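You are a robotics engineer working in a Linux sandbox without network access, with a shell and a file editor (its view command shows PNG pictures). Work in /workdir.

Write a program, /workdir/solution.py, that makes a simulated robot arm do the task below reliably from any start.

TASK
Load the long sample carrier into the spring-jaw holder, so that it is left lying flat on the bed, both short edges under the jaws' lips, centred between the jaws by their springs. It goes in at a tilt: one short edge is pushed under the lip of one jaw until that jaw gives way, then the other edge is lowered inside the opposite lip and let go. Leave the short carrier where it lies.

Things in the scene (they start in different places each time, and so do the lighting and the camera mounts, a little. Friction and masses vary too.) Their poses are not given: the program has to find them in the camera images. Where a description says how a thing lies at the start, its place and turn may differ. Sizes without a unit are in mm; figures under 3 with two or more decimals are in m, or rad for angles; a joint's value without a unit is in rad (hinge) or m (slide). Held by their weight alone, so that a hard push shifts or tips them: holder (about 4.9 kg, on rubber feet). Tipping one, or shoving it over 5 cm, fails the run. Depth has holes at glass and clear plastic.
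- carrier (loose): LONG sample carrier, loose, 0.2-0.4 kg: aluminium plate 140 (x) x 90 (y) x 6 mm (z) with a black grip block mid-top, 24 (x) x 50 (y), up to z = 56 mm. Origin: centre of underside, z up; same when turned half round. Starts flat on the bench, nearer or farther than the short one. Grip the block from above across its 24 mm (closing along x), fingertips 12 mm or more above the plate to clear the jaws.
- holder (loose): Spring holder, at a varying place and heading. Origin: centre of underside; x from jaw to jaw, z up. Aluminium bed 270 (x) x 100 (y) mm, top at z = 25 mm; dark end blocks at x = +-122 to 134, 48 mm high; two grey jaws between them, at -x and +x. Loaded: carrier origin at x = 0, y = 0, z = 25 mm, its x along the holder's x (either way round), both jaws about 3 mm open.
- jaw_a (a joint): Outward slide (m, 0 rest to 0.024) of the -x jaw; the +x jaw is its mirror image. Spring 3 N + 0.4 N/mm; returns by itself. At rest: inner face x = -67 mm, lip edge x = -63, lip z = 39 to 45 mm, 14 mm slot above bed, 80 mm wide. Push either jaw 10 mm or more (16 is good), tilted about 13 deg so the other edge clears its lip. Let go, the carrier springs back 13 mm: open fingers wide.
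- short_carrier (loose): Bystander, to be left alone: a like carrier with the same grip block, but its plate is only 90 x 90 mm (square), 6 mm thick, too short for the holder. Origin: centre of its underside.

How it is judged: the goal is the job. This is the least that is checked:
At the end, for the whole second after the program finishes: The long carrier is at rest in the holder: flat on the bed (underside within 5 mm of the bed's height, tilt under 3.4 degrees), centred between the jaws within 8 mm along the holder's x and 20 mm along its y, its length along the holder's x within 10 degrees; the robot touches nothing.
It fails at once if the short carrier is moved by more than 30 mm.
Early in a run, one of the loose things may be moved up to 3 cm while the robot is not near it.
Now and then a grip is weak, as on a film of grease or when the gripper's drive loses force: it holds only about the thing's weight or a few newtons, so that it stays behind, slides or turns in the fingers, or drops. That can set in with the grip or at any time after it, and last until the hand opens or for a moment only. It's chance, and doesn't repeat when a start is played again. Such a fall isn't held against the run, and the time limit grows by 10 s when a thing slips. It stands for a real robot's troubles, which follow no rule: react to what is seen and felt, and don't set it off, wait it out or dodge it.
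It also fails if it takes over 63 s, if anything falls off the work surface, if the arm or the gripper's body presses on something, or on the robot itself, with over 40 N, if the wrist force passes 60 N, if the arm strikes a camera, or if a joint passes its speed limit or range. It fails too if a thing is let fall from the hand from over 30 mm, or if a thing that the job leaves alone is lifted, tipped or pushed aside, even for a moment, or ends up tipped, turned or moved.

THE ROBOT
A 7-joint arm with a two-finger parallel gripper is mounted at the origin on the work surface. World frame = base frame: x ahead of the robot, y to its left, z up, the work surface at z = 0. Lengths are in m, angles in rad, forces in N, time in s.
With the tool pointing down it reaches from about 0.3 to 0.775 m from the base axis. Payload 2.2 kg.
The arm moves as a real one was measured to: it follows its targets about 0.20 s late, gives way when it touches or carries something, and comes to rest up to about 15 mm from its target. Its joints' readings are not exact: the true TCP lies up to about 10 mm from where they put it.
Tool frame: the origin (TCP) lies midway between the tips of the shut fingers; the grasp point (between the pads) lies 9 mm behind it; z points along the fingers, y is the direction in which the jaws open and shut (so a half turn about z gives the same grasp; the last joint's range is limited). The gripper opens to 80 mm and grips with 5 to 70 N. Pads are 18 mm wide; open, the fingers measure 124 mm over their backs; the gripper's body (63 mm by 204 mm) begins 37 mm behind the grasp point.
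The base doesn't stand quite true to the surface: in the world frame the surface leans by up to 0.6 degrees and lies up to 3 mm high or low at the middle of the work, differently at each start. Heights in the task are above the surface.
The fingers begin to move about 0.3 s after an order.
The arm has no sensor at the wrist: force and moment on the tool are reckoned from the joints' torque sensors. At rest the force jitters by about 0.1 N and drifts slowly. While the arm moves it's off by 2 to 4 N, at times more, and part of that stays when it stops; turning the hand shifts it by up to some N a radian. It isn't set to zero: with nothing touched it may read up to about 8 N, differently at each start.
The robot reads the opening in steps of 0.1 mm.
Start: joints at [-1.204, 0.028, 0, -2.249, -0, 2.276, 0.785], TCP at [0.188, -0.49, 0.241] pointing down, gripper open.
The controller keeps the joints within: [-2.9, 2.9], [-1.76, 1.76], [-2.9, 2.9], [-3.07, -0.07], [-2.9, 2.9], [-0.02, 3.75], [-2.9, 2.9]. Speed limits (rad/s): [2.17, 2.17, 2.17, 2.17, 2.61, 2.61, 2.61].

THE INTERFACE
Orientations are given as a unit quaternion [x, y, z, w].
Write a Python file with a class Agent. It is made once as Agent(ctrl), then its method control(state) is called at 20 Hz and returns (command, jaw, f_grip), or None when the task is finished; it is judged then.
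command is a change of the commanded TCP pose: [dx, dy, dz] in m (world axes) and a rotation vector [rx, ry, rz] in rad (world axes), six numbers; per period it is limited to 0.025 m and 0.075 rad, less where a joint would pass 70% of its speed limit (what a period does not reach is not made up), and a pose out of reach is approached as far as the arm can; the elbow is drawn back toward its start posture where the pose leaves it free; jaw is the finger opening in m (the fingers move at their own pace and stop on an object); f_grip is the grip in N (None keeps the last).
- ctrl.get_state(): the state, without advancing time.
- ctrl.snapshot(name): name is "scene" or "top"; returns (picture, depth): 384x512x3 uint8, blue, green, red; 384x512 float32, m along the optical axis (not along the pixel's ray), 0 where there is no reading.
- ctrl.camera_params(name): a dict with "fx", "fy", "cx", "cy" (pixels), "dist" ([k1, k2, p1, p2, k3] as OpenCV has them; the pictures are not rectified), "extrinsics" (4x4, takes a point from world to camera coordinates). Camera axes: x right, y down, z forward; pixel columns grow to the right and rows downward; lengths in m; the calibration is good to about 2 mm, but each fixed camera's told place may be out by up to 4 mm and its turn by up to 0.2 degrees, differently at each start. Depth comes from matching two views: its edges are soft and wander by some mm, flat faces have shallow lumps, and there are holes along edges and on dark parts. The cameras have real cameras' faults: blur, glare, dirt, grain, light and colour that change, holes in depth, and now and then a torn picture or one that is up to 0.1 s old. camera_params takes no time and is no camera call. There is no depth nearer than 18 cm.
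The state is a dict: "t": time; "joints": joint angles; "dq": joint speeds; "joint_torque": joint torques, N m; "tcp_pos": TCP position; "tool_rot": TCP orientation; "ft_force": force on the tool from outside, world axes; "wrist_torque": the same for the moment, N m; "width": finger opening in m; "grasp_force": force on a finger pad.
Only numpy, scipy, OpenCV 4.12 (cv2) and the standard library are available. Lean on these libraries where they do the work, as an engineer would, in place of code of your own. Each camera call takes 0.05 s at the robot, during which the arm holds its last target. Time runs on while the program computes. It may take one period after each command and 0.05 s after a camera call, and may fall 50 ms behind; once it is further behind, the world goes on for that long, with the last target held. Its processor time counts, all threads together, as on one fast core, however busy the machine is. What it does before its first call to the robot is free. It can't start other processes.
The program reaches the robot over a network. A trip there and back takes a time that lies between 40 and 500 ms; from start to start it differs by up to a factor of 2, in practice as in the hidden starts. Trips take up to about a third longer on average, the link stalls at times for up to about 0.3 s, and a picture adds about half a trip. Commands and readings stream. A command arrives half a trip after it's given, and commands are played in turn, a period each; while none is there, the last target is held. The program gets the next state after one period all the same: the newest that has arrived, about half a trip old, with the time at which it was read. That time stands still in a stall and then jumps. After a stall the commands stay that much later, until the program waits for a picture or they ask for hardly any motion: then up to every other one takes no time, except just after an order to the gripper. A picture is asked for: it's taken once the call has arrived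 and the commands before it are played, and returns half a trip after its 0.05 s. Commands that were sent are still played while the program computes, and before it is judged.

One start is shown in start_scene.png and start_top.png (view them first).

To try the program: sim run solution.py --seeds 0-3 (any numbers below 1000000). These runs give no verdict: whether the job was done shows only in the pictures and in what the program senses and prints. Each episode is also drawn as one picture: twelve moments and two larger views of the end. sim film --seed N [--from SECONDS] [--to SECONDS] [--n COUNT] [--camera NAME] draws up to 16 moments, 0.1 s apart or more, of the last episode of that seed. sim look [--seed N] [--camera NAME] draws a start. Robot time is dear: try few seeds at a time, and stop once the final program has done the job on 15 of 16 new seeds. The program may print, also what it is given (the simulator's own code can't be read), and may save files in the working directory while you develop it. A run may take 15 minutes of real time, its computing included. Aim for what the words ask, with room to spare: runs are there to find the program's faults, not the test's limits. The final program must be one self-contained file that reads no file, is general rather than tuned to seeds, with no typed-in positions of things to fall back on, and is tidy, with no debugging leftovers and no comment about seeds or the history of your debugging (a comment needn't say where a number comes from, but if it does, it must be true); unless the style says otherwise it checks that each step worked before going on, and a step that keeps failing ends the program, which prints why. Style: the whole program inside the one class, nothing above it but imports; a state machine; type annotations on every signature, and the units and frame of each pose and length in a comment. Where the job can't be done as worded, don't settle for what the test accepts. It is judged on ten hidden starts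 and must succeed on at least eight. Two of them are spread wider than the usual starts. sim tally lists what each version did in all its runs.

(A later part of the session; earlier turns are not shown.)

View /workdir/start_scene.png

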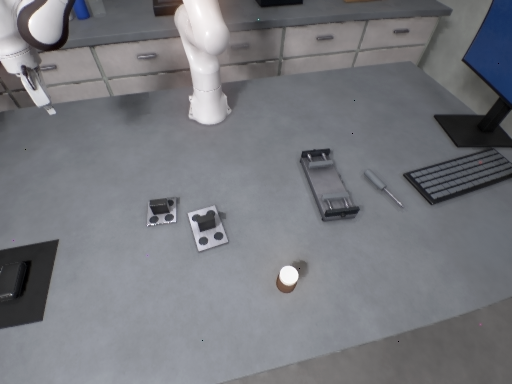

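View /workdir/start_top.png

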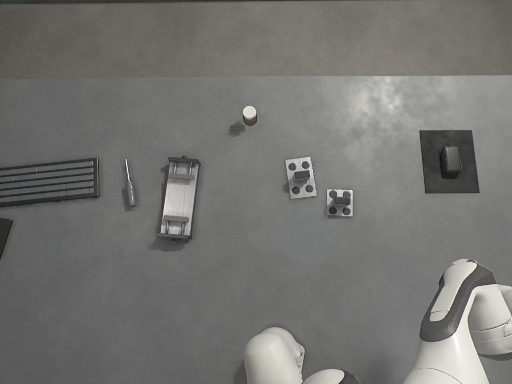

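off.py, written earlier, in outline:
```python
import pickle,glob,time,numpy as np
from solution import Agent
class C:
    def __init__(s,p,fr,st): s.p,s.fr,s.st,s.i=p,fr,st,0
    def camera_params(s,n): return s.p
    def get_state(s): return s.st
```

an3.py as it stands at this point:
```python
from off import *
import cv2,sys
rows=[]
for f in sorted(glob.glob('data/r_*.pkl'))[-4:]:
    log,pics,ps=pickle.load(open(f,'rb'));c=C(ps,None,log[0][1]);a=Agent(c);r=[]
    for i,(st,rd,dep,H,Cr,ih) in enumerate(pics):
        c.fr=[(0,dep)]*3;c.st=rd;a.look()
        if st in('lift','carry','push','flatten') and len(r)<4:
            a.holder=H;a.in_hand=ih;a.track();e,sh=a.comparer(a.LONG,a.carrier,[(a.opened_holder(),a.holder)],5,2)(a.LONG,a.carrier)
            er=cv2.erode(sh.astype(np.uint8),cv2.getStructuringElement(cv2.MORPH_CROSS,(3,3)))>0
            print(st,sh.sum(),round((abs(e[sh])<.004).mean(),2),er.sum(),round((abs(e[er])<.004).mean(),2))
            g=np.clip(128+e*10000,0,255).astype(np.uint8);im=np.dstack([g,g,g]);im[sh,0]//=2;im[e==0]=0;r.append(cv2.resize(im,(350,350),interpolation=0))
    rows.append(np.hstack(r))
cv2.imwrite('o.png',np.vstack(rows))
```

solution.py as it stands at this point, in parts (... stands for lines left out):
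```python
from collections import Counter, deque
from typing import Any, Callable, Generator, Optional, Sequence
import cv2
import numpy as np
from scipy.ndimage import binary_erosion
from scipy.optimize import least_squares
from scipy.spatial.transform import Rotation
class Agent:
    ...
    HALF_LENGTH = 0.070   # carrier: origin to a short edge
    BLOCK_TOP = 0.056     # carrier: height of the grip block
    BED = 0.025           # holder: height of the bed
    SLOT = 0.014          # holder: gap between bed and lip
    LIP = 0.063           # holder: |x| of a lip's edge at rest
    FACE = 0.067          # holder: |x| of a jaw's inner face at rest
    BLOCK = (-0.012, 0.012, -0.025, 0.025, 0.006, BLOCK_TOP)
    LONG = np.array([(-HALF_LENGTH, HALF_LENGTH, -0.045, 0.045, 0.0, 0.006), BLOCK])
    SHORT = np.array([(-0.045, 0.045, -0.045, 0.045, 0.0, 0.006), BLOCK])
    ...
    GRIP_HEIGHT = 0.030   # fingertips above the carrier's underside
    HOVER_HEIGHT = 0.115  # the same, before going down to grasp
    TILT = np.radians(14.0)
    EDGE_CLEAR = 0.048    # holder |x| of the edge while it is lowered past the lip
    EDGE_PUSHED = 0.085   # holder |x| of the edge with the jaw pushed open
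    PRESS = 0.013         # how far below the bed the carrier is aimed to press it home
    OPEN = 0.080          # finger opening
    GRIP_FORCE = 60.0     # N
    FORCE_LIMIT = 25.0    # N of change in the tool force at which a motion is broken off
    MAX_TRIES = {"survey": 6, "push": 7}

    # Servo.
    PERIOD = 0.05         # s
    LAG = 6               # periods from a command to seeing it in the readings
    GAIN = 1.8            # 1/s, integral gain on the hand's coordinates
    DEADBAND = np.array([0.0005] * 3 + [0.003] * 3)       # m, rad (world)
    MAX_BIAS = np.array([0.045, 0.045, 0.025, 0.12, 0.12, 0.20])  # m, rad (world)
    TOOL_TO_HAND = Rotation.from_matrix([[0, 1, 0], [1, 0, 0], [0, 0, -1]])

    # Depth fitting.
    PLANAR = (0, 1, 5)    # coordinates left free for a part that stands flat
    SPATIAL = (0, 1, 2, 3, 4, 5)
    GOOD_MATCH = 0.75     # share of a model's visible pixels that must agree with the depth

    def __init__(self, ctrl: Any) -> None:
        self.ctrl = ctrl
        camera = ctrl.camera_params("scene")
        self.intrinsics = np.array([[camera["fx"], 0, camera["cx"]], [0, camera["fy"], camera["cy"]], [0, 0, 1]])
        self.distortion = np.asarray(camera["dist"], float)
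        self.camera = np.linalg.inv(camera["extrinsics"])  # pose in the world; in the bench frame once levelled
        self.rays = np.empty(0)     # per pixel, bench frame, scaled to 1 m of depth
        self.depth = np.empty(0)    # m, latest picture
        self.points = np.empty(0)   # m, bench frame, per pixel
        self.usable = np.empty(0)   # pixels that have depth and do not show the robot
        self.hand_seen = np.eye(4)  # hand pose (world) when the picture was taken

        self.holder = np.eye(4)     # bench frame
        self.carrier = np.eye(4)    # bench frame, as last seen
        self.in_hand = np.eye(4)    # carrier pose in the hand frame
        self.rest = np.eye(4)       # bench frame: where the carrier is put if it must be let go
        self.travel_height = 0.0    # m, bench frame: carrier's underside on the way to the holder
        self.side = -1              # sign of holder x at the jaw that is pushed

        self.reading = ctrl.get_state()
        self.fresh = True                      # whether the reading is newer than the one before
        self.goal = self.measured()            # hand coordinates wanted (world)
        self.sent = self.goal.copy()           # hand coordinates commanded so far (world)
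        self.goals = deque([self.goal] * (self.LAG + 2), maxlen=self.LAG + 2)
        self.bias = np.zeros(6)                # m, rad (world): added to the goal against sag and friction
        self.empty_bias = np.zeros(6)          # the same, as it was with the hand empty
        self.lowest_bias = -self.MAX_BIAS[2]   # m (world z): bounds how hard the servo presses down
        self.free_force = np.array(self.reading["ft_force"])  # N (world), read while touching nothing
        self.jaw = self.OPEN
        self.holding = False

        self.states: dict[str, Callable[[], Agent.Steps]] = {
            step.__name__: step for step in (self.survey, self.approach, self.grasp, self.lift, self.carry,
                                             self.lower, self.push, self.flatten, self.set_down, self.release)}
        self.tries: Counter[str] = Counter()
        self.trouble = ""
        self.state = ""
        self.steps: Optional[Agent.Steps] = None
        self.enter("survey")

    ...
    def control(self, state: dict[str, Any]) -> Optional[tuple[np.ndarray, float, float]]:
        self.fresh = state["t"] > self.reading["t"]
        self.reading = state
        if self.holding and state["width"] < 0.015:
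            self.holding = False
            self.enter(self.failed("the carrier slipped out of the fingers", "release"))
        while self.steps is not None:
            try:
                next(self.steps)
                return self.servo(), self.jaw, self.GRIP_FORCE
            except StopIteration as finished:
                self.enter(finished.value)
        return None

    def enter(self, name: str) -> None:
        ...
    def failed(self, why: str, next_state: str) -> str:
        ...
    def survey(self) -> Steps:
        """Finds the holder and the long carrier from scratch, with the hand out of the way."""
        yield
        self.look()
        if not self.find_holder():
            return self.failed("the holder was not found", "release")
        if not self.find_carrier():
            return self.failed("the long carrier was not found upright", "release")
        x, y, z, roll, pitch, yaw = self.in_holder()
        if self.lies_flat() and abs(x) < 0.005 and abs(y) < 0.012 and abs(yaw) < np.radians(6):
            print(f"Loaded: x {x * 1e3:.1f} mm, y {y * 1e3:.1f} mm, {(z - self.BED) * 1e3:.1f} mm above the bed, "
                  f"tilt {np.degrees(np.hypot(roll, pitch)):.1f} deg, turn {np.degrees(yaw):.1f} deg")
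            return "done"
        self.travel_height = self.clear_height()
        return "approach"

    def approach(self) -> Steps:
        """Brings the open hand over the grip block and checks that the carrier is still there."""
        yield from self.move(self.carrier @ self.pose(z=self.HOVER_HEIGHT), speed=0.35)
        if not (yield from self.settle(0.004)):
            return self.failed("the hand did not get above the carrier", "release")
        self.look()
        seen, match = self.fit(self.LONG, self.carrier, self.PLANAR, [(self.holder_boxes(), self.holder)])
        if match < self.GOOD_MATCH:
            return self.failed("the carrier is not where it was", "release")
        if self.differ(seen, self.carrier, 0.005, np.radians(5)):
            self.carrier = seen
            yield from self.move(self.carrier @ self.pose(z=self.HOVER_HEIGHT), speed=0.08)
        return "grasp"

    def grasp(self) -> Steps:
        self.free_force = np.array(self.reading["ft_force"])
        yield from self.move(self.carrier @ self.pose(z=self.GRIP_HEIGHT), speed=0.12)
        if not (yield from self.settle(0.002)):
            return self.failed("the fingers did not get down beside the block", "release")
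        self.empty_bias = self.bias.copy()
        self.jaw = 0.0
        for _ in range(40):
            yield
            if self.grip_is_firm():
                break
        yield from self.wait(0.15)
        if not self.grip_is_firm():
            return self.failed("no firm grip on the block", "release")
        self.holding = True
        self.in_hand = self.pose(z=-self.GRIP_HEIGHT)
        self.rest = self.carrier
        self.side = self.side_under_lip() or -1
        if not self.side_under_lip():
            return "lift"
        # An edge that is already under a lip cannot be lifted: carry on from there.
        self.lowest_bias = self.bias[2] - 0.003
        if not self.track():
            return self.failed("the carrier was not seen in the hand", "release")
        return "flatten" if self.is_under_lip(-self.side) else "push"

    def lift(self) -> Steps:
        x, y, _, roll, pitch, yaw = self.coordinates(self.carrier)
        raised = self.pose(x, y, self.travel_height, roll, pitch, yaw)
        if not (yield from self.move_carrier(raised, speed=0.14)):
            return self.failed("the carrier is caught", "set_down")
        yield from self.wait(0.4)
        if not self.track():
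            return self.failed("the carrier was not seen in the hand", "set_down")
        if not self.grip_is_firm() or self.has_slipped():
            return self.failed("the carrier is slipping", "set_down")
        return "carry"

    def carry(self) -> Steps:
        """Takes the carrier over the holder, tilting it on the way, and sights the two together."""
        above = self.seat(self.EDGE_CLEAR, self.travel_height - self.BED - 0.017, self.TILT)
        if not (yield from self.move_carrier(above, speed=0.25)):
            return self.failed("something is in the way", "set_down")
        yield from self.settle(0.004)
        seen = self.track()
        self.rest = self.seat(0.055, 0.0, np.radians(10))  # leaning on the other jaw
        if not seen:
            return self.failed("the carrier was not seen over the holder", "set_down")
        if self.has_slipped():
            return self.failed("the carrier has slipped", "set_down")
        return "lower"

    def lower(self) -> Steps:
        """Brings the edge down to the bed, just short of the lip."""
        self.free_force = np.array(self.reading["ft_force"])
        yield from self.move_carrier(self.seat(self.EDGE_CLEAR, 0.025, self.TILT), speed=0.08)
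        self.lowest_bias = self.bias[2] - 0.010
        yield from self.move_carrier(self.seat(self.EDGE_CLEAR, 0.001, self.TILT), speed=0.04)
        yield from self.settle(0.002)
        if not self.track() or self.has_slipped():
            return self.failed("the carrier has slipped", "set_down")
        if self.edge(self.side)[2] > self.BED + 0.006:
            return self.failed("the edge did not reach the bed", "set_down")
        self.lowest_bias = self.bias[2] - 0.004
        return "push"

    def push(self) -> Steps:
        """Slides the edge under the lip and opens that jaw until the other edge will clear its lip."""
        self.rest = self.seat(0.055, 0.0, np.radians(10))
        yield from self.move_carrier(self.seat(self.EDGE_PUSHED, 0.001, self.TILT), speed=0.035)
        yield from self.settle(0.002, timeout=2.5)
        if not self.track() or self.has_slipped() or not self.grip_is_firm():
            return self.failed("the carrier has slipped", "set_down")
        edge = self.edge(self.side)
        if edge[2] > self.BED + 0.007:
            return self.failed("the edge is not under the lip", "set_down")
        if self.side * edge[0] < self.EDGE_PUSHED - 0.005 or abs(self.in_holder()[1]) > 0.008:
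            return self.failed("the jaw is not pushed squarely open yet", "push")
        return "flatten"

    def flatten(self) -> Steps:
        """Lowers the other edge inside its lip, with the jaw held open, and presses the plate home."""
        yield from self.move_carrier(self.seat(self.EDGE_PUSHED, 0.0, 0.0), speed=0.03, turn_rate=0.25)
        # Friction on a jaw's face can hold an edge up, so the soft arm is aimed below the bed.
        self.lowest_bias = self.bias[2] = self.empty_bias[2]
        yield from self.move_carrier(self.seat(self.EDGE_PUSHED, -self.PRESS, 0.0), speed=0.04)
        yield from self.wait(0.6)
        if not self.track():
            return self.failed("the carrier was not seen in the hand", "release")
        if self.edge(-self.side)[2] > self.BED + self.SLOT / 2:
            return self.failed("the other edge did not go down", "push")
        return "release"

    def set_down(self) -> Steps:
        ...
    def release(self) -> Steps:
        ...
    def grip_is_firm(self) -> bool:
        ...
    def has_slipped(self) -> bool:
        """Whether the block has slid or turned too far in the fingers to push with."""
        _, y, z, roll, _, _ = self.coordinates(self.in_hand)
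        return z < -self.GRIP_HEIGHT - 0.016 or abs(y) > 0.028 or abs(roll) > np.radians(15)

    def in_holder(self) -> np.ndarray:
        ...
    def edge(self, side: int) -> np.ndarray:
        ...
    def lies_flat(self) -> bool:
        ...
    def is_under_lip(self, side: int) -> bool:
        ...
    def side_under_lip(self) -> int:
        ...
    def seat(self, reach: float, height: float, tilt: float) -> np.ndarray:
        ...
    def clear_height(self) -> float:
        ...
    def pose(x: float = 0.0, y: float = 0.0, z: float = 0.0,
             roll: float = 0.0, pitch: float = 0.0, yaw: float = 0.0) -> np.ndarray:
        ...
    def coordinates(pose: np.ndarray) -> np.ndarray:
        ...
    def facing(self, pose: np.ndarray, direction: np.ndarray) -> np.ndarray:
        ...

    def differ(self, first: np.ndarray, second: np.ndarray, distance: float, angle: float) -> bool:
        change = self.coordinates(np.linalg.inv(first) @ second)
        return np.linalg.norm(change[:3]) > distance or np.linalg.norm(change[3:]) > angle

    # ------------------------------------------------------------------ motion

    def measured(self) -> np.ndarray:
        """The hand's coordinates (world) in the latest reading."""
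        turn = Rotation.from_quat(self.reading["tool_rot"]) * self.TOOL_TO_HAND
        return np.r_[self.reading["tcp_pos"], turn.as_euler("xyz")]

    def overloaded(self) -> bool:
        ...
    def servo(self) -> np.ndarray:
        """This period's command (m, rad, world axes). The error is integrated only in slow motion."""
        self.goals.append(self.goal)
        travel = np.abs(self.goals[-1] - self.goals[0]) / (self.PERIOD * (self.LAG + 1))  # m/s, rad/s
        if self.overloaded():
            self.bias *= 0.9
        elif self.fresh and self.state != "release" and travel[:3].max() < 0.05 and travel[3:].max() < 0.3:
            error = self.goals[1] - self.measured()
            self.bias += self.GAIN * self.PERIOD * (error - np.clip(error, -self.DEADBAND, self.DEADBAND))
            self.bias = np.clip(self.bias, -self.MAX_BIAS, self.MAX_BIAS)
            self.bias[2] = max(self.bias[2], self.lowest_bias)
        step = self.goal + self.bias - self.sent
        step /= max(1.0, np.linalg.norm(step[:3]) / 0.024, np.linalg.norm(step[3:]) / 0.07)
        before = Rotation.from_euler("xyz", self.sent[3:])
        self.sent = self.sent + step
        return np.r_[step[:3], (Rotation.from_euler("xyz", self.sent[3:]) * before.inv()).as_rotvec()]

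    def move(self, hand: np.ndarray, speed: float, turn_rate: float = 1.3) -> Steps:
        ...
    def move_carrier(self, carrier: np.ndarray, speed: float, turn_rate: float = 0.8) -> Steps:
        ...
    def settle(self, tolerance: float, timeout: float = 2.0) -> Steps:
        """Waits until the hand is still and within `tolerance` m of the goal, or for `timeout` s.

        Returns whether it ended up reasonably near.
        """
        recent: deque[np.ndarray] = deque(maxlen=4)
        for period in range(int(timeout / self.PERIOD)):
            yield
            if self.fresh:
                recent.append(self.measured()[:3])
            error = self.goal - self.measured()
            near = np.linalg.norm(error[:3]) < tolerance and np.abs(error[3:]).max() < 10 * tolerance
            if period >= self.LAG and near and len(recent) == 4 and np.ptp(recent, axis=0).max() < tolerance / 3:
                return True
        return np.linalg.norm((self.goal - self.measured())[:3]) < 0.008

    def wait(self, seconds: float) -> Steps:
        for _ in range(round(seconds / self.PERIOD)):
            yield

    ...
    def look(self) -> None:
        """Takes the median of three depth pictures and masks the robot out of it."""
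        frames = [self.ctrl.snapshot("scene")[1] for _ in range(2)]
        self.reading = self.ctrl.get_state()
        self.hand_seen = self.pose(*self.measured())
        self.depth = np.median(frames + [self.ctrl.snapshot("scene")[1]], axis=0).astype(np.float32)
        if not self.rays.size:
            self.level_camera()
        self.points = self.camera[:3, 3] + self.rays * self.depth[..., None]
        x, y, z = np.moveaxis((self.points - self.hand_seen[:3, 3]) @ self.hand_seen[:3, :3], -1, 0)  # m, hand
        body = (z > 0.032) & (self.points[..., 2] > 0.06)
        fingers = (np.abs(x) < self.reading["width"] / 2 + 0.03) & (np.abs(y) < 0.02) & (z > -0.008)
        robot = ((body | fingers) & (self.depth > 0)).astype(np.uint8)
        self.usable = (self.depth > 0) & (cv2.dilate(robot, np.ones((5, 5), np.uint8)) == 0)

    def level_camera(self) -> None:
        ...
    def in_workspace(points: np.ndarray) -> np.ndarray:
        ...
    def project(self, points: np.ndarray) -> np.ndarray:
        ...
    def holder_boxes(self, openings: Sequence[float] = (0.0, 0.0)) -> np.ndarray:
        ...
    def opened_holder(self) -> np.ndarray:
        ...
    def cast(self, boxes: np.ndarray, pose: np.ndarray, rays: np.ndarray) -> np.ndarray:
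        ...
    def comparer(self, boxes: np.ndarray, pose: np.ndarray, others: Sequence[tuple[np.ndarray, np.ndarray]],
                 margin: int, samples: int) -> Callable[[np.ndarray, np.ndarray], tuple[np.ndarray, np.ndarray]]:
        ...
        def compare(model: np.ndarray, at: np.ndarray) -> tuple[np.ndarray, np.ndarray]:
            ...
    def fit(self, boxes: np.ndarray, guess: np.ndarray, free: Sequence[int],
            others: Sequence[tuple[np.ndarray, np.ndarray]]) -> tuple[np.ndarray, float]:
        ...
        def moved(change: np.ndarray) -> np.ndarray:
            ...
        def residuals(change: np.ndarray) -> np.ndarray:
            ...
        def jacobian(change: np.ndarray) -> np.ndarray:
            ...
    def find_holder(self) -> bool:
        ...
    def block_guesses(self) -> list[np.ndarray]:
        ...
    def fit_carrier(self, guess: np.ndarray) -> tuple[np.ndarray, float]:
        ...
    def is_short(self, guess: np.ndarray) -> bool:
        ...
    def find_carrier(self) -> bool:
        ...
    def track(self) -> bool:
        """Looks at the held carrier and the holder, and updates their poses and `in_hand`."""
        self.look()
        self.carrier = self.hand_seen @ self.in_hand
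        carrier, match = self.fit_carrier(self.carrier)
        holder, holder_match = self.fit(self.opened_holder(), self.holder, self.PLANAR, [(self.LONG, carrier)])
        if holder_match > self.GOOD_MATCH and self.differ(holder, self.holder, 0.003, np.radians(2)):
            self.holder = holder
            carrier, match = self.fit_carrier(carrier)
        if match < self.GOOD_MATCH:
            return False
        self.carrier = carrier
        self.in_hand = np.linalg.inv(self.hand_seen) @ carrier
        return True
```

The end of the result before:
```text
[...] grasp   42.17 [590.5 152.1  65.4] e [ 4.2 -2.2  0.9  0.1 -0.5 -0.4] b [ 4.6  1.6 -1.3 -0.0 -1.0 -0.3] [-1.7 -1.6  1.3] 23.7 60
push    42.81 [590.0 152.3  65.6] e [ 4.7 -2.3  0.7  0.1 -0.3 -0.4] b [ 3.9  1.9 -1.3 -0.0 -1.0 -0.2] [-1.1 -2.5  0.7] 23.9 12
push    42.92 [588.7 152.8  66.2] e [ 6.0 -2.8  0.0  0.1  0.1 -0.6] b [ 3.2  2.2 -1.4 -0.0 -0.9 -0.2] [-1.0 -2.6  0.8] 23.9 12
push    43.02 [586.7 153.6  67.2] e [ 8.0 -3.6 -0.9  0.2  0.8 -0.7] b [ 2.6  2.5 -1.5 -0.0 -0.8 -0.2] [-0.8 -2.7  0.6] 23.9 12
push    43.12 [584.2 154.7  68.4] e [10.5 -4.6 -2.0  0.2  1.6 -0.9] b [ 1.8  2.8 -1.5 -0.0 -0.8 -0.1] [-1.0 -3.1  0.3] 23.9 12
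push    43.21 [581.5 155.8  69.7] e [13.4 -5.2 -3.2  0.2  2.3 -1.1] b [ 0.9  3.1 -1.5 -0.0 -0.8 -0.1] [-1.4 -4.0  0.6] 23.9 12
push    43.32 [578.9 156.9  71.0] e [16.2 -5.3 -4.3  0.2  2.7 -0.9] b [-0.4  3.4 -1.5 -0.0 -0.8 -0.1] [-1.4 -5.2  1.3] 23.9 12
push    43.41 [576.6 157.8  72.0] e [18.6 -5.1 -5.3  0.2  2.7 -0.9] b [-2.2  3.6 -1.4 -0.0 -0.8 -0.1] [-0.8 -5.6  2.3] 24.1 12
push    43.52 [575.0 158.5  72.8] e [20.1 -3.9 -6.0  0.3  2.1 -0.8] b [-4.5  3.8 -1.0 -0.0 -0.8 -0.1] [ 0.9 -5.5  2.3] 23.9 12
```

```bash
cd /workdir; cat > ed.py <<'E'
s=open('solution.py').read()
def rep(a,b):
    global s
    assert s.count(a)==1,a
    s=s.replace(a,b)
def between(a,b,new):
    global s
    i=s.index(a);j=s.index(b,i);s=s[:i]+new+s[j:]
rep("""    MAX_TRIES =""","""    LATEST_RESEAT = 48.0  # s: after this, gripping again to reseat the carrier would overrun the time limit
    MAX_TRIES =""")
rep("""    DEADBAND = np.array([0.0005] * 3 + [0.003] * 3)       # m, rad (world)
""","""    MAX_BACKLOG = 8       # periods by which a stall of the link may delay the commands
    DEADBAND = np.array([0.0005] * 3 + [0.003] * 3)               # m, rad (world)
    MAX_ERROR = np.array([0.010, 0.010, 0.006, 0.04, 0.04, 0.04])  # m, rad (world): more is not integrated
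""")
rep("""0.12, 0.12, 0.20])  #""","""0.12, 0.12, 0.20])   #""")
rep("""0.003] * 3)               #""","""0.003] * 3)                #""")
rep("""        self.fresh = True                      # whether the reading is newer than the one before
""","""        self.stale = 0                         # periods for which no newer reading has arrived
        self.backlog = 0                       # periods by which the commands run late after a stall
        self.speed = 0.0                       # m/s of the TCP, from the readings
""")
rep("""        self.goals = deque([self.goal] * (self.LAG + 2), maxlen=self.LAG + 2)
""","""        self.goals = deque([self.goal], maxlen=self.LAG + self.MAX_BACKLOG + 1)
""")
rep("""        self.fresh = state["t"] > self.reading["t"]
        self.reading = state
""","""        self.receive(state)
""")
rep("""    def measured(self)""","""    def receive(self, state: dict[str, Any]) -> None:
        \"\"\"Takes in a reading, and notes the hand's speed and any stall of the link.\"\"\"
        elapsed = state["t"] - self.reading["t"]
        if elapsed > 0:
            self.stale = 0
            self.speed = np.linalg.norm(np.subtract(state["tcp_pos"], self.reading["tcp_pos"])) / elapsed
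        else:
            self.stale += 1
            self.backlog = min(max(self.backlog, self.stale + 1), self.MAX_BACKLOG)
        self.reading = state

    def measured(self)""")
between("        self.goals.append(self.goal)","            self.bias = np.clip(self.bias, -self.MAX_BIAS","""        self.goals.append(self.goal)
        lag = self.LAG + self.backlog
        due = self.goals[max(0, len(self.goals) - 1 - lag)]  # the goal that the reading should show
        travel = np.abs(self.goal - due) / (self.PERIOD * lag)  # m/s, rad/s
        slow = max(self.speed, travel[:3].max()) < 0.04 and travel[3:].max() < 0.3
        if self.overloaded():
            self.bias *= 0.9
        elif slow and not self.stale and self.state != "release":
            error = np.clip(due - self.measured(), -self.MAX_ERROR, self.MAX_ERROR)
            error -= np.clip(error, -self.DEADBAND, self.DEADBAND)
            self.bias += self.GAIN * self.PERIOD * self.LAG / lag * error
""")
between("        recent: deque","    def wait","""        period = 0
        while period < timeout / self.PERIOD + self.backlog:
            yield
            period += 1
            error = self.goal - self.measured()
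            near = np.linalg.norm(error[:3]) < tolerance and np.abs(error[3:]).max() < 10 * tolerance
            if period > self.LAG + self.backlog and near and not self.stale and self.speed < 2.5 * tolerance:
                return True
        return np.linalg.norm((self.goal - self.measured())[:3]) < tolerance + 0.007

""")
rep("""        for _ in range(round(seconds / self.PERIOD)):""","""        for _ in range(round(seconds / self.PERIOD) + self.backlog):""")
rep("""        self.hand_seen = self.pose(*self.measured())
""","""        self.backlog = 0  # a picture waits for the commands before it
        self.hand_seen = self.pose(*self.measured())
""")
rep("""if not (yield from self.settle(0.004)):
            return self.failed("the hand did""","""if not (yield from self.settle(0.008)):
            return self.failed("the hand did""")
rep("""if not (yield from self.settle(0.002)):""","""if not (yield from self.settle(0.004)):""")
rep("""        yield from self.settle(0.004)
        seen""","""        yield from self.settle(0.006, timeout=1.5)
        seen""")
rep("""        yield from self.settle(0.002)
        if not self.track() or self.has_slipped():""","""        yield from self.settle(0.003)
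        if not self.track() or self.has_slipped():""")
between("        yield from self.settle(0.002, timeout=2.5)","    def flatten","""        yield from self.settle(0.0025, timeout=3.0)
        if not self.track():
            return self.failed("the carrier was not seen in the hand", "set_down")
        edge = self.edge(self.side)
        if edge[2] > self.BED + 0.007:
            return self.failed("the edge is not under the lip", "set_down")
        if self.side * edge[0] > self.EDGE_PUSHED - 0.005 and abs(self.in_holder()[1]) < 0.010:
            return "flatten"
        return self.failed("the jaw is not pushed squarely open", "push" if self.grip_holds() else "set_down")

""")
rep("""did not go down", "push")""","""did not go down", "push" if self.grip_holds() else "release")""")
rep("if not self.grip_is_firm() or self.has_slipped():","if not self.grip_holds():")
rep("""        return z < -self.GRIP_HEIGHT - 0.016 or abs(y) > 0.028 or abs(roll) > np.radians(15)
""","""        return abs(z + self.GRIP_HEIGHT) > 0.015 or abs(y) > 0.028 or abs(roll) > np.radians(15)

    def grip_holds(self) -> bool:
        return self.grip_is_firm() and not self.has_slipped()
""")
rep("""            return "done"
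        self.travel""","""            return "done"
        if self.is_under_lip(-1) and self.is_under_lip(1) and self.reading["t"] > self.LATEST_RESEAT:
            return self.failed("the carrier is under both lips but not seated true, and time is short", "done")
        self.travel""")
rep("""        if holder_match > self.GOOD_MATCH and self.differ(""","""        if holder_match < self.FAIR_MATCH:
            return False
        if self.differ(""")
rep("""must agree with the depth
""","""must agree with the depth
    FAIR_MATCH = 0.5      # the same for the holder, whose model is rougher
""")
open('solution.py','w').write(s)
E
python3 ed.py; cat > an4.py <<'E'
from off import *
import cv2
for f in sorted(glob.glob('data/r_*.pkl')):
    log,pics,ps=pickle.load(open(f,'rb'));c=C(ps,None,log[0][1]);a=Agent(c);hm=[]
    for i,(st,rd,dep,H,Cr,ih) in enumerate(pics):
        c.fr=[(0,dep)]*3;c.st=rd;a.look()
        if i==0:
            P=a.points[a.usable];b=P[(P[:,2]>.065)&(P[:,0]>.6)&(P[:,0]<.95)&(abs(P[:,1])<.45)];a.find_holder();a.find_carrier();q=(b-a.carrier[:3,3])@a.carrier[:3,:3]
            d=np.hypot(np.maximum(abs(q[:,0])-.102,0),np.maximum(abs(q[:,1])-.032,0)).min()
        if st in('lift','carry','lower','push','flatten'):
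            a.holder=H;a.in_hand=ih;a.track();hm.append(a.fit(a.opened_holder(),a.holder,a.PLANAR,[(a.LONG,a.carrier)])[1])
    t=np.array([l[1]['t'] for l in log]);print(np.median(b,0)*1e3,'gap %.0f'%(d*1e3),'holder match %.2f'%min(hm),'stale',(np.diff(t)<=0).sum())
log=pickle.load(open('data/r_1799215347447124.pkl','rb'))[0];print([round(l[1]['t'],2) for l in log[:70]])
E
OMP_NUM_THREADS=1 python3 an4.py
```

```text
[815.4  71.1  70.0] gap 360 holder match 0.92 stale 1
[773.8  26.8  69.5] gap 42 holder match 0.90 stale 12
[834.3  -5.1  69.4] gap 267 holder match 0.91 stale 2
[835.7  59.6  70.4] gap 271 holder match 0.92 stale 1
[809.1 -51.0  70.0] gap 102 holder match 0.90 stale 4
[840.2  81.3  70.2] gap 287 holder match 0.91 stale 7
[815.4  71.1  70.0] gap 360 holder match 0.92 stale 1
[817.8 -11.4  69.6] gap 64 holder match 0.90 stale 1
[780.9  71.5  69.7] gap 448 holder match 0.92 stale 9
[787.5  44.3  69.5] gap 131 holder match 0.91 stale 2
[823.9  86.4  70.1] gap 224 holder match 0.89 stale 5
[747.0 -58.0  69.6] gap 191 holder match 0.93 stale 2
[820.6 -25.6  69.8] gap 163 holder match 0.91 stale 10
[797.1  58.6  69.7] gap 51 holder match 0.91 stale 23
[841.7  23.3  69.7] gap 361 holder match 0.93 stale 0
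[799.2 -35.4  69.6] gap 165 holder match 0.91 stale 11
[0.0, 0.01, 1.14, 1.18, 1.23, 1.29, 1.34, 1.38, 1.43, 1.48, 1.54, 1.58, 1.63, 1.68, 1.73, 1.78, 1.83, 1.88, 1.94, 1.98, 2.03, 2.08, 2.13, 2.19, 2.23, 2.28, 2.34, 2.39, 2.44, 2.48, 2.53, 2.59, 2.63, 2.68, 2.7, 2.7, 2.7, 2.88, 2.93, 2.99, 3.04, 3.08, 3.13, 3.18, 3.23, 3.29, 3.34, 3.38, 3.44, 3.49, 3.53, 3.58, 3.64, 3.68, 3.74, 3.79, 3.83, 3.88, 3.93, 3.99, 4.03, 4.09, 4.14, 4.18, 4.23, 4.28, 4.34, 4.38, 4.43, 4.48]
```

```bash
cd /workdir; . ./mk.sh; rm f_*.txt
mk a "('carry',33,6,'open')" 12; mk b "('carry',19,6,'open')" 15; mk c "('flatten',0,0,'drive')" 16; mk d "('lift',12,2,'open')" 17
cut -c1-170 f_[a-e].txt | sed 's/ err .* dF/ dF/'
```

```bash
cd /workdir; cat > syn.py <<'E'
from off import *
import cv2
rng=np.random.default_rng(1);fs=sorted(glob.glob('data/c_*.pkl'));bad=0
for n in range(80):
    d=pickle.load(open(fs[n%8],'rb'));c=C(d['scene_p'],d['scene'],d['s']);a=Agent(c);a.look();U=rng.uniform
    H=a.pose(U(.42,.72),U(.05,.35),yaw=U(-1.2,1.2));k=n%5;sg=rng.choice([-1,1])
    rel=[a.pose(U(-.03,.03),U(-.03,.03),.045,yaw=U(-.5,.5)), a.pose(U(-.02,.02),sg*.06,.021,roll=-sg*.45,yaw=U(-.1,.1)), a.pose(sg*.01,U(-.025,.025),.037,pitch=-sg*.16,yaw=U(-.15,.15)), a.pose(sg*.1,U(-.03,.03),.0465,yaw=U(-.6,.6)), None][k]
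    Cr=H@rel if rel is not None else a.pose(U(.35,.75),U(-.4,-.1),yaw=U(-1.5,1.5))
    S=Cr@a.pose(sg*.135,yaw=U(-.3,.3)) if rel is None else a.pose(U(.4,.7),-.25,yaw=U(-1,1))
    r=cv2.resize(a.rays,None,fx=2,fy=2);z=-a.camera[2,3]/r[...,2];z=np.where(z>0,z,3)
    for b,T in((a.holder_boxes(),H),(a.LONG,Cr),(a.SHORT,S)): z=np.minimum(z,a.cast(b,T,r))
    z=cv2.GaussianBlur(cv2.resize(z.astype(np.float32),None,fx=.5,fy=.5,interpolation=cv2.INTER_AREA),(0,0),.6)
    w=[cv2.resize(rng.normal(0,.5,(40,50)).astype(np.float32),(512,384),interpolation=cv2.INTER_CUBIC) for _ in 'xy'];u,v=np.meshgrid(np.arange(512,dtype=np.float32),np.arange(384,dtype=np.float32))
    zz=cv2.remap(z,u+w[0],v+w[1],cv2.INTER_LINEAR);edge=cv2.morphologyEx(z,cv2.MORPH_GRADIENT,np.ones((3,3)))>.012
    c.fr=[(0,np.where(edge,zz,z)+rng.normal(0,.0015,z.shape)) for i in range(3)];a.look();t=time.time();ok=a.find_holder() and a.find_carrier();t=time.time()-t
    e=a.coordinates(a.facing(np.linalg.inv(Cr)@a.carrier,np.array([1,0])))*K;eh=np.linalg.norm(a.holder[:3,3]-H[:3,3])*1e3
    if not ok or abs(e).max()>3.5 or eh>2.5 or t>2: bad+=1;print(n,k,ok,e,round(eh,1),len(a.block_guesses()),round(t,1))
print('flagged',bad)
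E
OMP_NUM_THREADS=1 python3 syn.py
```

```text
seed 12: ran (43.52 s, 1.62 s of it while the program computed)
  peaks (forces smoothed over 0.04 s; joint_speed as a share of its limit): {'wrist_N': 12.08, 'joint_speed': 0.29}
  printed:
    /workdir/data/r_1799215631628812.pkl
      0.0 -> survey   dF [0.0 0.0 0.0] w 80.5 g 0
          found True [ 633.9 -210.2   -0.3   -0.4    0.0   -6.8] holder [564.1 291.8   0.0   0.0   0.0 -17.5]
      0.3 -> approach dF [-0.4 -0.1 -0.2] w 80.4 g 0
      5.9 -> grasp    dF [-1.2 -0.6 -0.3] w 79.9 g 0
      8.9 -> lift     dF [-0.4  1.5  1.9] w 23.7 g 60
          track 0.97 inhand [ -3.5   0.1 -30.0  -0.1   0.4   0.8] inholder [ 241.6 -444.3   72.2   -0.9   -0.4   12.7] edge [ 173.3 -459.7   71.8]
     10.7 -> carry    dF [ 2.9  0.8 -3.5] w 23.7 g 60
       FAULT ('carry', 33, 6, 'open') 12.5333
    13.4 s, carry: the carrier slipped out of the fingers
     13.4 -> release  dF [ 1.9 -0.3  0.7] w 10.5 g 0
     16.4 -> survey   dF [ 0.6 -0.8 -0.3] w 79.9 g 0
          found True [606.6 118.9   0.1   0.1   0.1 -13.7] holder [564.1 291.9   0.0   0.0   0.0 -17.4]
     16.9 -> approach dF [ 1.0 -1.0  1.1] w 79.9 g 0
     19.4 -> grasp    dF [-0.5 -1.4 -0.1] w 79.9 g 0
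     22.3 -> lift     dF [-1.3  0.1  1.0] w 23.7 g 60
          track 0.95 inhand [ -6.2   0.2 -31.5  -1.2  -0.5   0.9] inholder [  95.0 -147.5   69.9   -0.8   -0.9    4.3] edge [  25.3 -152.8   68.8]
     24.1 -> carry    dF [ 1.6  0.4 -5.1] w 23.7 g 59
          track 0.96 inhand [ -5.6  -2.8 -29.6  -0.5   0.8  -0.5] inholder [ 20.9  -3.2  82.9   1.3 -12.1  -1.2] edge [-47.6  -1.8  68.2]
     26.5 -> lower    dF [ 0.2 -0.4 -3.6] w 23.7 g 59
          track 0.97 inhand [ -6.0  -2.3 -29.4  -0.5   0.2  -0.9] inholder [ 18.8  -0.6  43.5   0.4 -14.7  -0.2] edge [-49.0  -0.4  25.8]
     29.3 -> push     dF [-1.0  0.2  1.1] w 23.7 g 59
          track 0.97 inhand [ -4.8  -2.5 -28.6   0.3   0.2  -0.7] inholder [-13.8  -0.4  43.5   0.9 -14.3  -0.0] edge [-81.7  -0.4  26.2]
     34.8 -> flatten  dF [11.8 -0.8 -0.6] w 23.8 g 60
          track 0.99 inhand [ -4.3  -0.0 -29.4   0.8   0.7  -0.4] inholder [-12.9   2.4  25.4   0.2   0.7   0.2] edge [-82.9   2.3  26.3]
     38.2 -> release  dF [ 7.6 -8.9  9.2] w 23.8 g 60
     41.2 -> survey   dF [ 1.7  0.2 -0.9] w 79.9 g 0
          found True [562.7 294.7  25.0  -0.1  -0.1 -17.4] holder [564.2 291.7   0.0   0.0   0.0 -17.5]
    Loaded: x -2.3 mm, y 2.4 mm, -0.0 mm above the bed, tilt 0.1 deg, turn 0.0 deg
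     41.6 -> done     dF [-0.1  0.3 -1.0] w 79.9 g 0
seed 12 drawn, picture: /workdir/pics/film_28_12.png
1 run
seed 15: ran (42.73 s, 2.21 s of it while the program computed)
  peaks (forces smoothed over 0.04 s; joint_speed as a share of its limit): {'wrist_N': 12.61, 'joint_speed': 0.37}
  printed:
    /workdir/data/r_1799215672499753.pkl
      0.0 -> survey   dF [0.0 0.0 0.0] w 80.5 g 0
          found True [ 525.6 -139.4   -0.4    0.0   -0.5   -2.7] holder [589.8 151.0   0.0   0.0   0.0 -24.7]
      0.4 -> approach dF [ 0.0  0.0 -0.2] w 80.4 g 0
      6.1 -> grasp    dF [-2.4 -0.8  1.4] w 79.9 g 0
      9.7 -> lift     dF [-2.2 -1.4  1.2] w 23.7 g 60
          track 0.98 inhand [ -6.7   1.4 -30.6  -0.1   0.5  -0.3] inholder [  64.9 -318.0   72.3   -0.5   -0.4   22.7] edge [   0.3 -345.1   71.8]
     12.0 -> carry    dF [ 0.4 -2.8 -2.8] w 23.7 g 60
       FAULT ('carry', 19, 6, 'open') 13.2
    14.1 s, carry: the carrier slipped out of the fingers
     14.1 -> release  dF [-1.8 -2.9 -0.5] w 10.5 g 0
     16.9 -> survey   dF [ 0.4 -0.6 -0.4] w 79.9 g 0
          found True [564.3  28.0  -0.1  -0.3   0.2 -20.9] holder [589.6 151.0   0.0   0.0   0.0 -24.7]
     17.4 -> approach dF [ 1.1 -0.5 -0.8] w 79.9 g 0
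     19.9 -> grasp    dF [-0.5 -0.9 -0.9] w 79.9 g 0
     22.8 -> lift     dF [-2.1  0.2  2.4] w 23.7 g 60
          track 0.98 inhand [ -7.4   2.1 -30.8   0.3   0.2  -0.7] inholder [  29.9 -115.3   71.3    0.5   -0.1    3.2] edge [ -39.9 -119.2   71.3]
     24.6 -> carry    dF [ 0.7  0.1 -3.3] w 23.7 g 60
          track 0.97 inhand [ -7.4  -1.7 -31.4   0.1  -0.1  -1.0] inholder [ 18.8  -5.0  83.2   0.3 -13.8  -0.1] edge [-49.2  -4.9  66.4]
     27.2 -> lower    dF [-0.7 -0.3 -2.5] w 23.7 g 60
          track 0.99 inhand [ -6.3  -1.4 -31.2  -0.3  -0.0  -1.8] inholder [ 21.7   0.1  43.1  -0.2 -13.9  -0.6] edge [-46.3   0.8  26.2]
     29.7 -> push     dF [0.0 0.0 1.7] w 23.7 g 60
          track 0.97 inhand [ -5.6  -1.9 -29.9   0.4   0.3  -2.3] inholder [-14.6  -0.7  44.1   1.0 -14.1  -0.9] edge [-82.5   0.4  27.1]
     33.7 -> flatten  dF [12.6 -0.5  1.2] w 23.7 g 60
          track 0.99 inhand [ -5.7   0.6 -31.9   0.2  -0.1  -1.2] inholder [-13.9   0.6  25.2  -0.5  -0.1   1.5] edge [-83.9  -1.2  25.1]
     37.1 -> release  dF [ 8.1 -8.3  9.8] w 23.7 g 60
     40.1 -> survey   dF [ 1.1 -0.9 -0.7] w 79.9 g 0
          found True [589.4 152.1  25.1  -0.5  -0.2 -25.8] holder [589.6 151.0   0.0   0.0   0.0 -24.7]
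    Loaded: x -0.7 mm, y 0.9 mm, 0.1 mm above the bed, tilt 0.5 deg, turn -1.0 deg
     40.6 -> done     dF [ 0.8 -0.6 -0.1] w 79.9 g 0
seed 15 drawn, picture: /workdir/pics/film_29_15.png
1 run
seed 16: ran (30.42 s, 2.0 s of it while the program computed)
  peaks (forces smoothed over 0.04 s; joint_speed as a share of its limit): {'wrist_N': 11.93, 'joint_speed': 0.36}
  printed:
    /workdir/data/r_1799215708820505.pkl
      0.0 -> survey   dF [0.0 0.0 0.0] w 80.5 g 0
          found True [ 536.8 -173.1   -0.1   -0.2   -0.0   20.4] holder [537.6 218.3   0.0   0.0   0.0  -8.7]
      0.3 -> approach dF [ 0.3 -0.1  0.1] w 80.5 g 0
      7.0 -> grasp    dF [-0.7  4.0  0.4] w 79.9 g 0
      9.7 -> lift     dF [-2.4  1.2  1.6] w 23.7 g 60
          track 0.98 inhand [ -1.6  -0.0 -32.1  -0.8  -1.2   0.1] inholder [  61.3 -359.9   68.1   -1.6   -1.4   27.4] edge [  -0.8 -392.1   66.4]
     11.5 -> carry    dF [ 0.7  1.6 -4.1] w 23.7 g 60
          track 0.96 inhand [ -6.4  -7.5 -29.4  -1.5   0.8   0.1] inholder [ 14.4  -7.8  85.7  -0.4 -11.9  -0.1] edge [-54.1  -7.6  71.2]
     15.4 -> lower    dF [ 1.2  0.4 -4.8] w 23.7 g 60
          track 0.99 inhand [ -6.4  -7.7 -29.0  -1.6   1.2  -0.4] inholder [ 20.5  -0.6  42.5  -0.4 -13.6  -0.5] edge [-47.5   0.0  26.0]
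     17.8 -> push     dF [0.3 0.4 1.8] w 23.7 g 60
          track 0.98 inhand [ -4.9  -8.4 -28.2  -1.3   0.6   0.1] inholder [-13.7  -1.5  44.6   0.5 -15.0   0.5] edge [-81.3  -2.1  26.4]
     21.7 -> flatten  dF [11.5  1.4  1.6] w 23.7 g 60
       FAULT ('flatten', 0, 0, 'drive') 21.3417
          track 0.98 inhand [ -3.7  -7.2 -29.1  -2.1   0.3  -0.6] inholder [-11.9  -1.6  25.3  -1.3   0.1  -0.9] edge [-81.9  -0.5  25.4]
     25.1 -> release  dF [ 8.8 -5.0 10.6] w 24.9 g 5
     28.1 -> survey   dF [-1.5 -0.6  1.4] w 79.9 g 0
          found True [536.2 217.4  25.3  -0.2  -0.1  -8.2] holder [537.5 218.4   0.0   0.0   0.0  -8.5]
    Loaded: x -1.1 mm, y -1.1 mm, 0.3 mm above the bed, tilt 0.2 deg, turn 0.3 deg
     28.4 -> done     dF [-0.7 -1.2  2.6] w 79.9 g 0
seed 16 drawn, picture: /workdir/pics/film_30_16.png
1 run
seed 17: ran (38.31 s, 1.83 s of it while the program computed)
  peaks (forces smoothed over 0.04 s; joint_speed as a share of its limit): {'wrist_N': 12.03, 'joint_speed': 0.35}
  printed:
    /workdir/data/r_1799215742705908.pkl
      0.0 -> survey   dF [0.0 0.0 0.0] w 80.5 g 0
          found True [ 528.0 -208.8   -0.0    0.2   -0.0   -8.8] holder [552.4 232.3   0.0   0.0   0.0  -6.8]
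      0.3 -> approach dF [-0.1 -0.2  0.1] w 80.5 g 0
      4.8 -> grasp    dF [-1.4 -2.9  0.3] w 79.9 g 0
      8.0 -> lift     dF [-0.4  0.2  2.2] w 23.7 g 60
       FAULT ('lift', 12, 2, 'open') 8.6
    9.3 s, lift: the carrier slipped out of the fingers
      9.3 -> release  dF [ 1.7 -0.5 -0.6] w 12.9 g 0
     12.4 -> survey   dF [ 0.5  1.9 -0.2] w 79.9 g 0
          found True [ 539.0 -216.0   -0.1    0.2    0.1  -13.0] holder [567.6 248.5   0.0   0.0   0.0  -7.0]
     12.9 -> approach dF [0.4 0.1 0.3] w 79.9 g 0
     15.0 -> grasp    dF [-1.5  2.4 -1.1] w 79.9 g 0
     17.9 -> lift     dF [-0.4  0.5  2.1] w 23.7 g 60
          track 0.97 inhand [ -2.3   0.5 -31.6   0.9  -0.7   0.2] inholder [  35.2 -467.2   71.3    0.7   -1.1   -5.7] edge [ -34.5 -460.2   69.9]
     19.6 -> carry    dF [ 1.2 -1.9 -2.1] w 23.7 g 60
          track 0.95 inhand [ -6.3  -6.0 -34.4  -1.6   0.8  -0.7] inholder [ 13.1  -6.1  80.2  -1.4 -12.3  -1.9] edge [-55.2  -3.9  65.3]
     23.7 -> lower    dF [ 1.4 -2.0 -1.0] w 23.7 g 60
          track 0.97 inhand [ -6.9  -7.1 -34.5  -1.5   0.3   0.1] inholder [ 20.2  -1.9  42.8  -0.6 -14.7   1.1] edge [-47.5  -3.2  25.1]
     25.9 -> push     dF [-1.0  0.1 -0.1] w 23.7 g 60
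          track 0.96 inhand [ -4.9  -8.2 -33.8  -1.9  -0.0   0.6] inholder [-13.5  -0.3  43.4  -0.1 -14.7   0.4] edge [-81.2  -0.8  25.7]
     29.6 -> flatten  dF [12.3  0.7 -0.3] w 23.7 g 60
          track 0.98 inhand [ -3.0  -6.0 -34.3  -2.3   0.4  -0.3] inholder [-12.2   0.7  25.2  -0.8   0.4  -0.7] edge [-82.2   1.6  25.7]
     33.0 -> release  dF [ 8.1 -5.0  6.9] w 23.7 g 60
     35.9 -> survey   dF [ 1.6 -0.1 -1.0] w 79.9 g 0
          found True [566.5 248.8  25.0  -0.5   0.3  -6.0] holder [567.7 248.5   0.0   0.0   0.0  -7.0]
    Loaded: x -1.3 mm, y 0.2 mm, -0.0 mm above the bed, tilt 0.6 deg, turn 1.0 deg
     36.2 -> done     dF [ 0.1  0.2 -0.0] w 79.9 g 0
seed 17 drawn, picture: /workdir/pics/film_31_17.png
1 run
```

```text
33 3 False [-181.3 -431.7  -46.5    0.0    0.0   47.8] 41.0 2 0.1
48 3 False [-660.1 -420.2  -46.5    0.0    0.0   23.0] 14.5 3 0.2
53 3 False [-239.2 -586.3  -46.5    0.0    0.0   34.1] 39.0 2 0.1
58 3 False [-359.2 -182.5  -46.5    0.0    0.0   -6.5] 40.1 3 0.1
flagged 4
```

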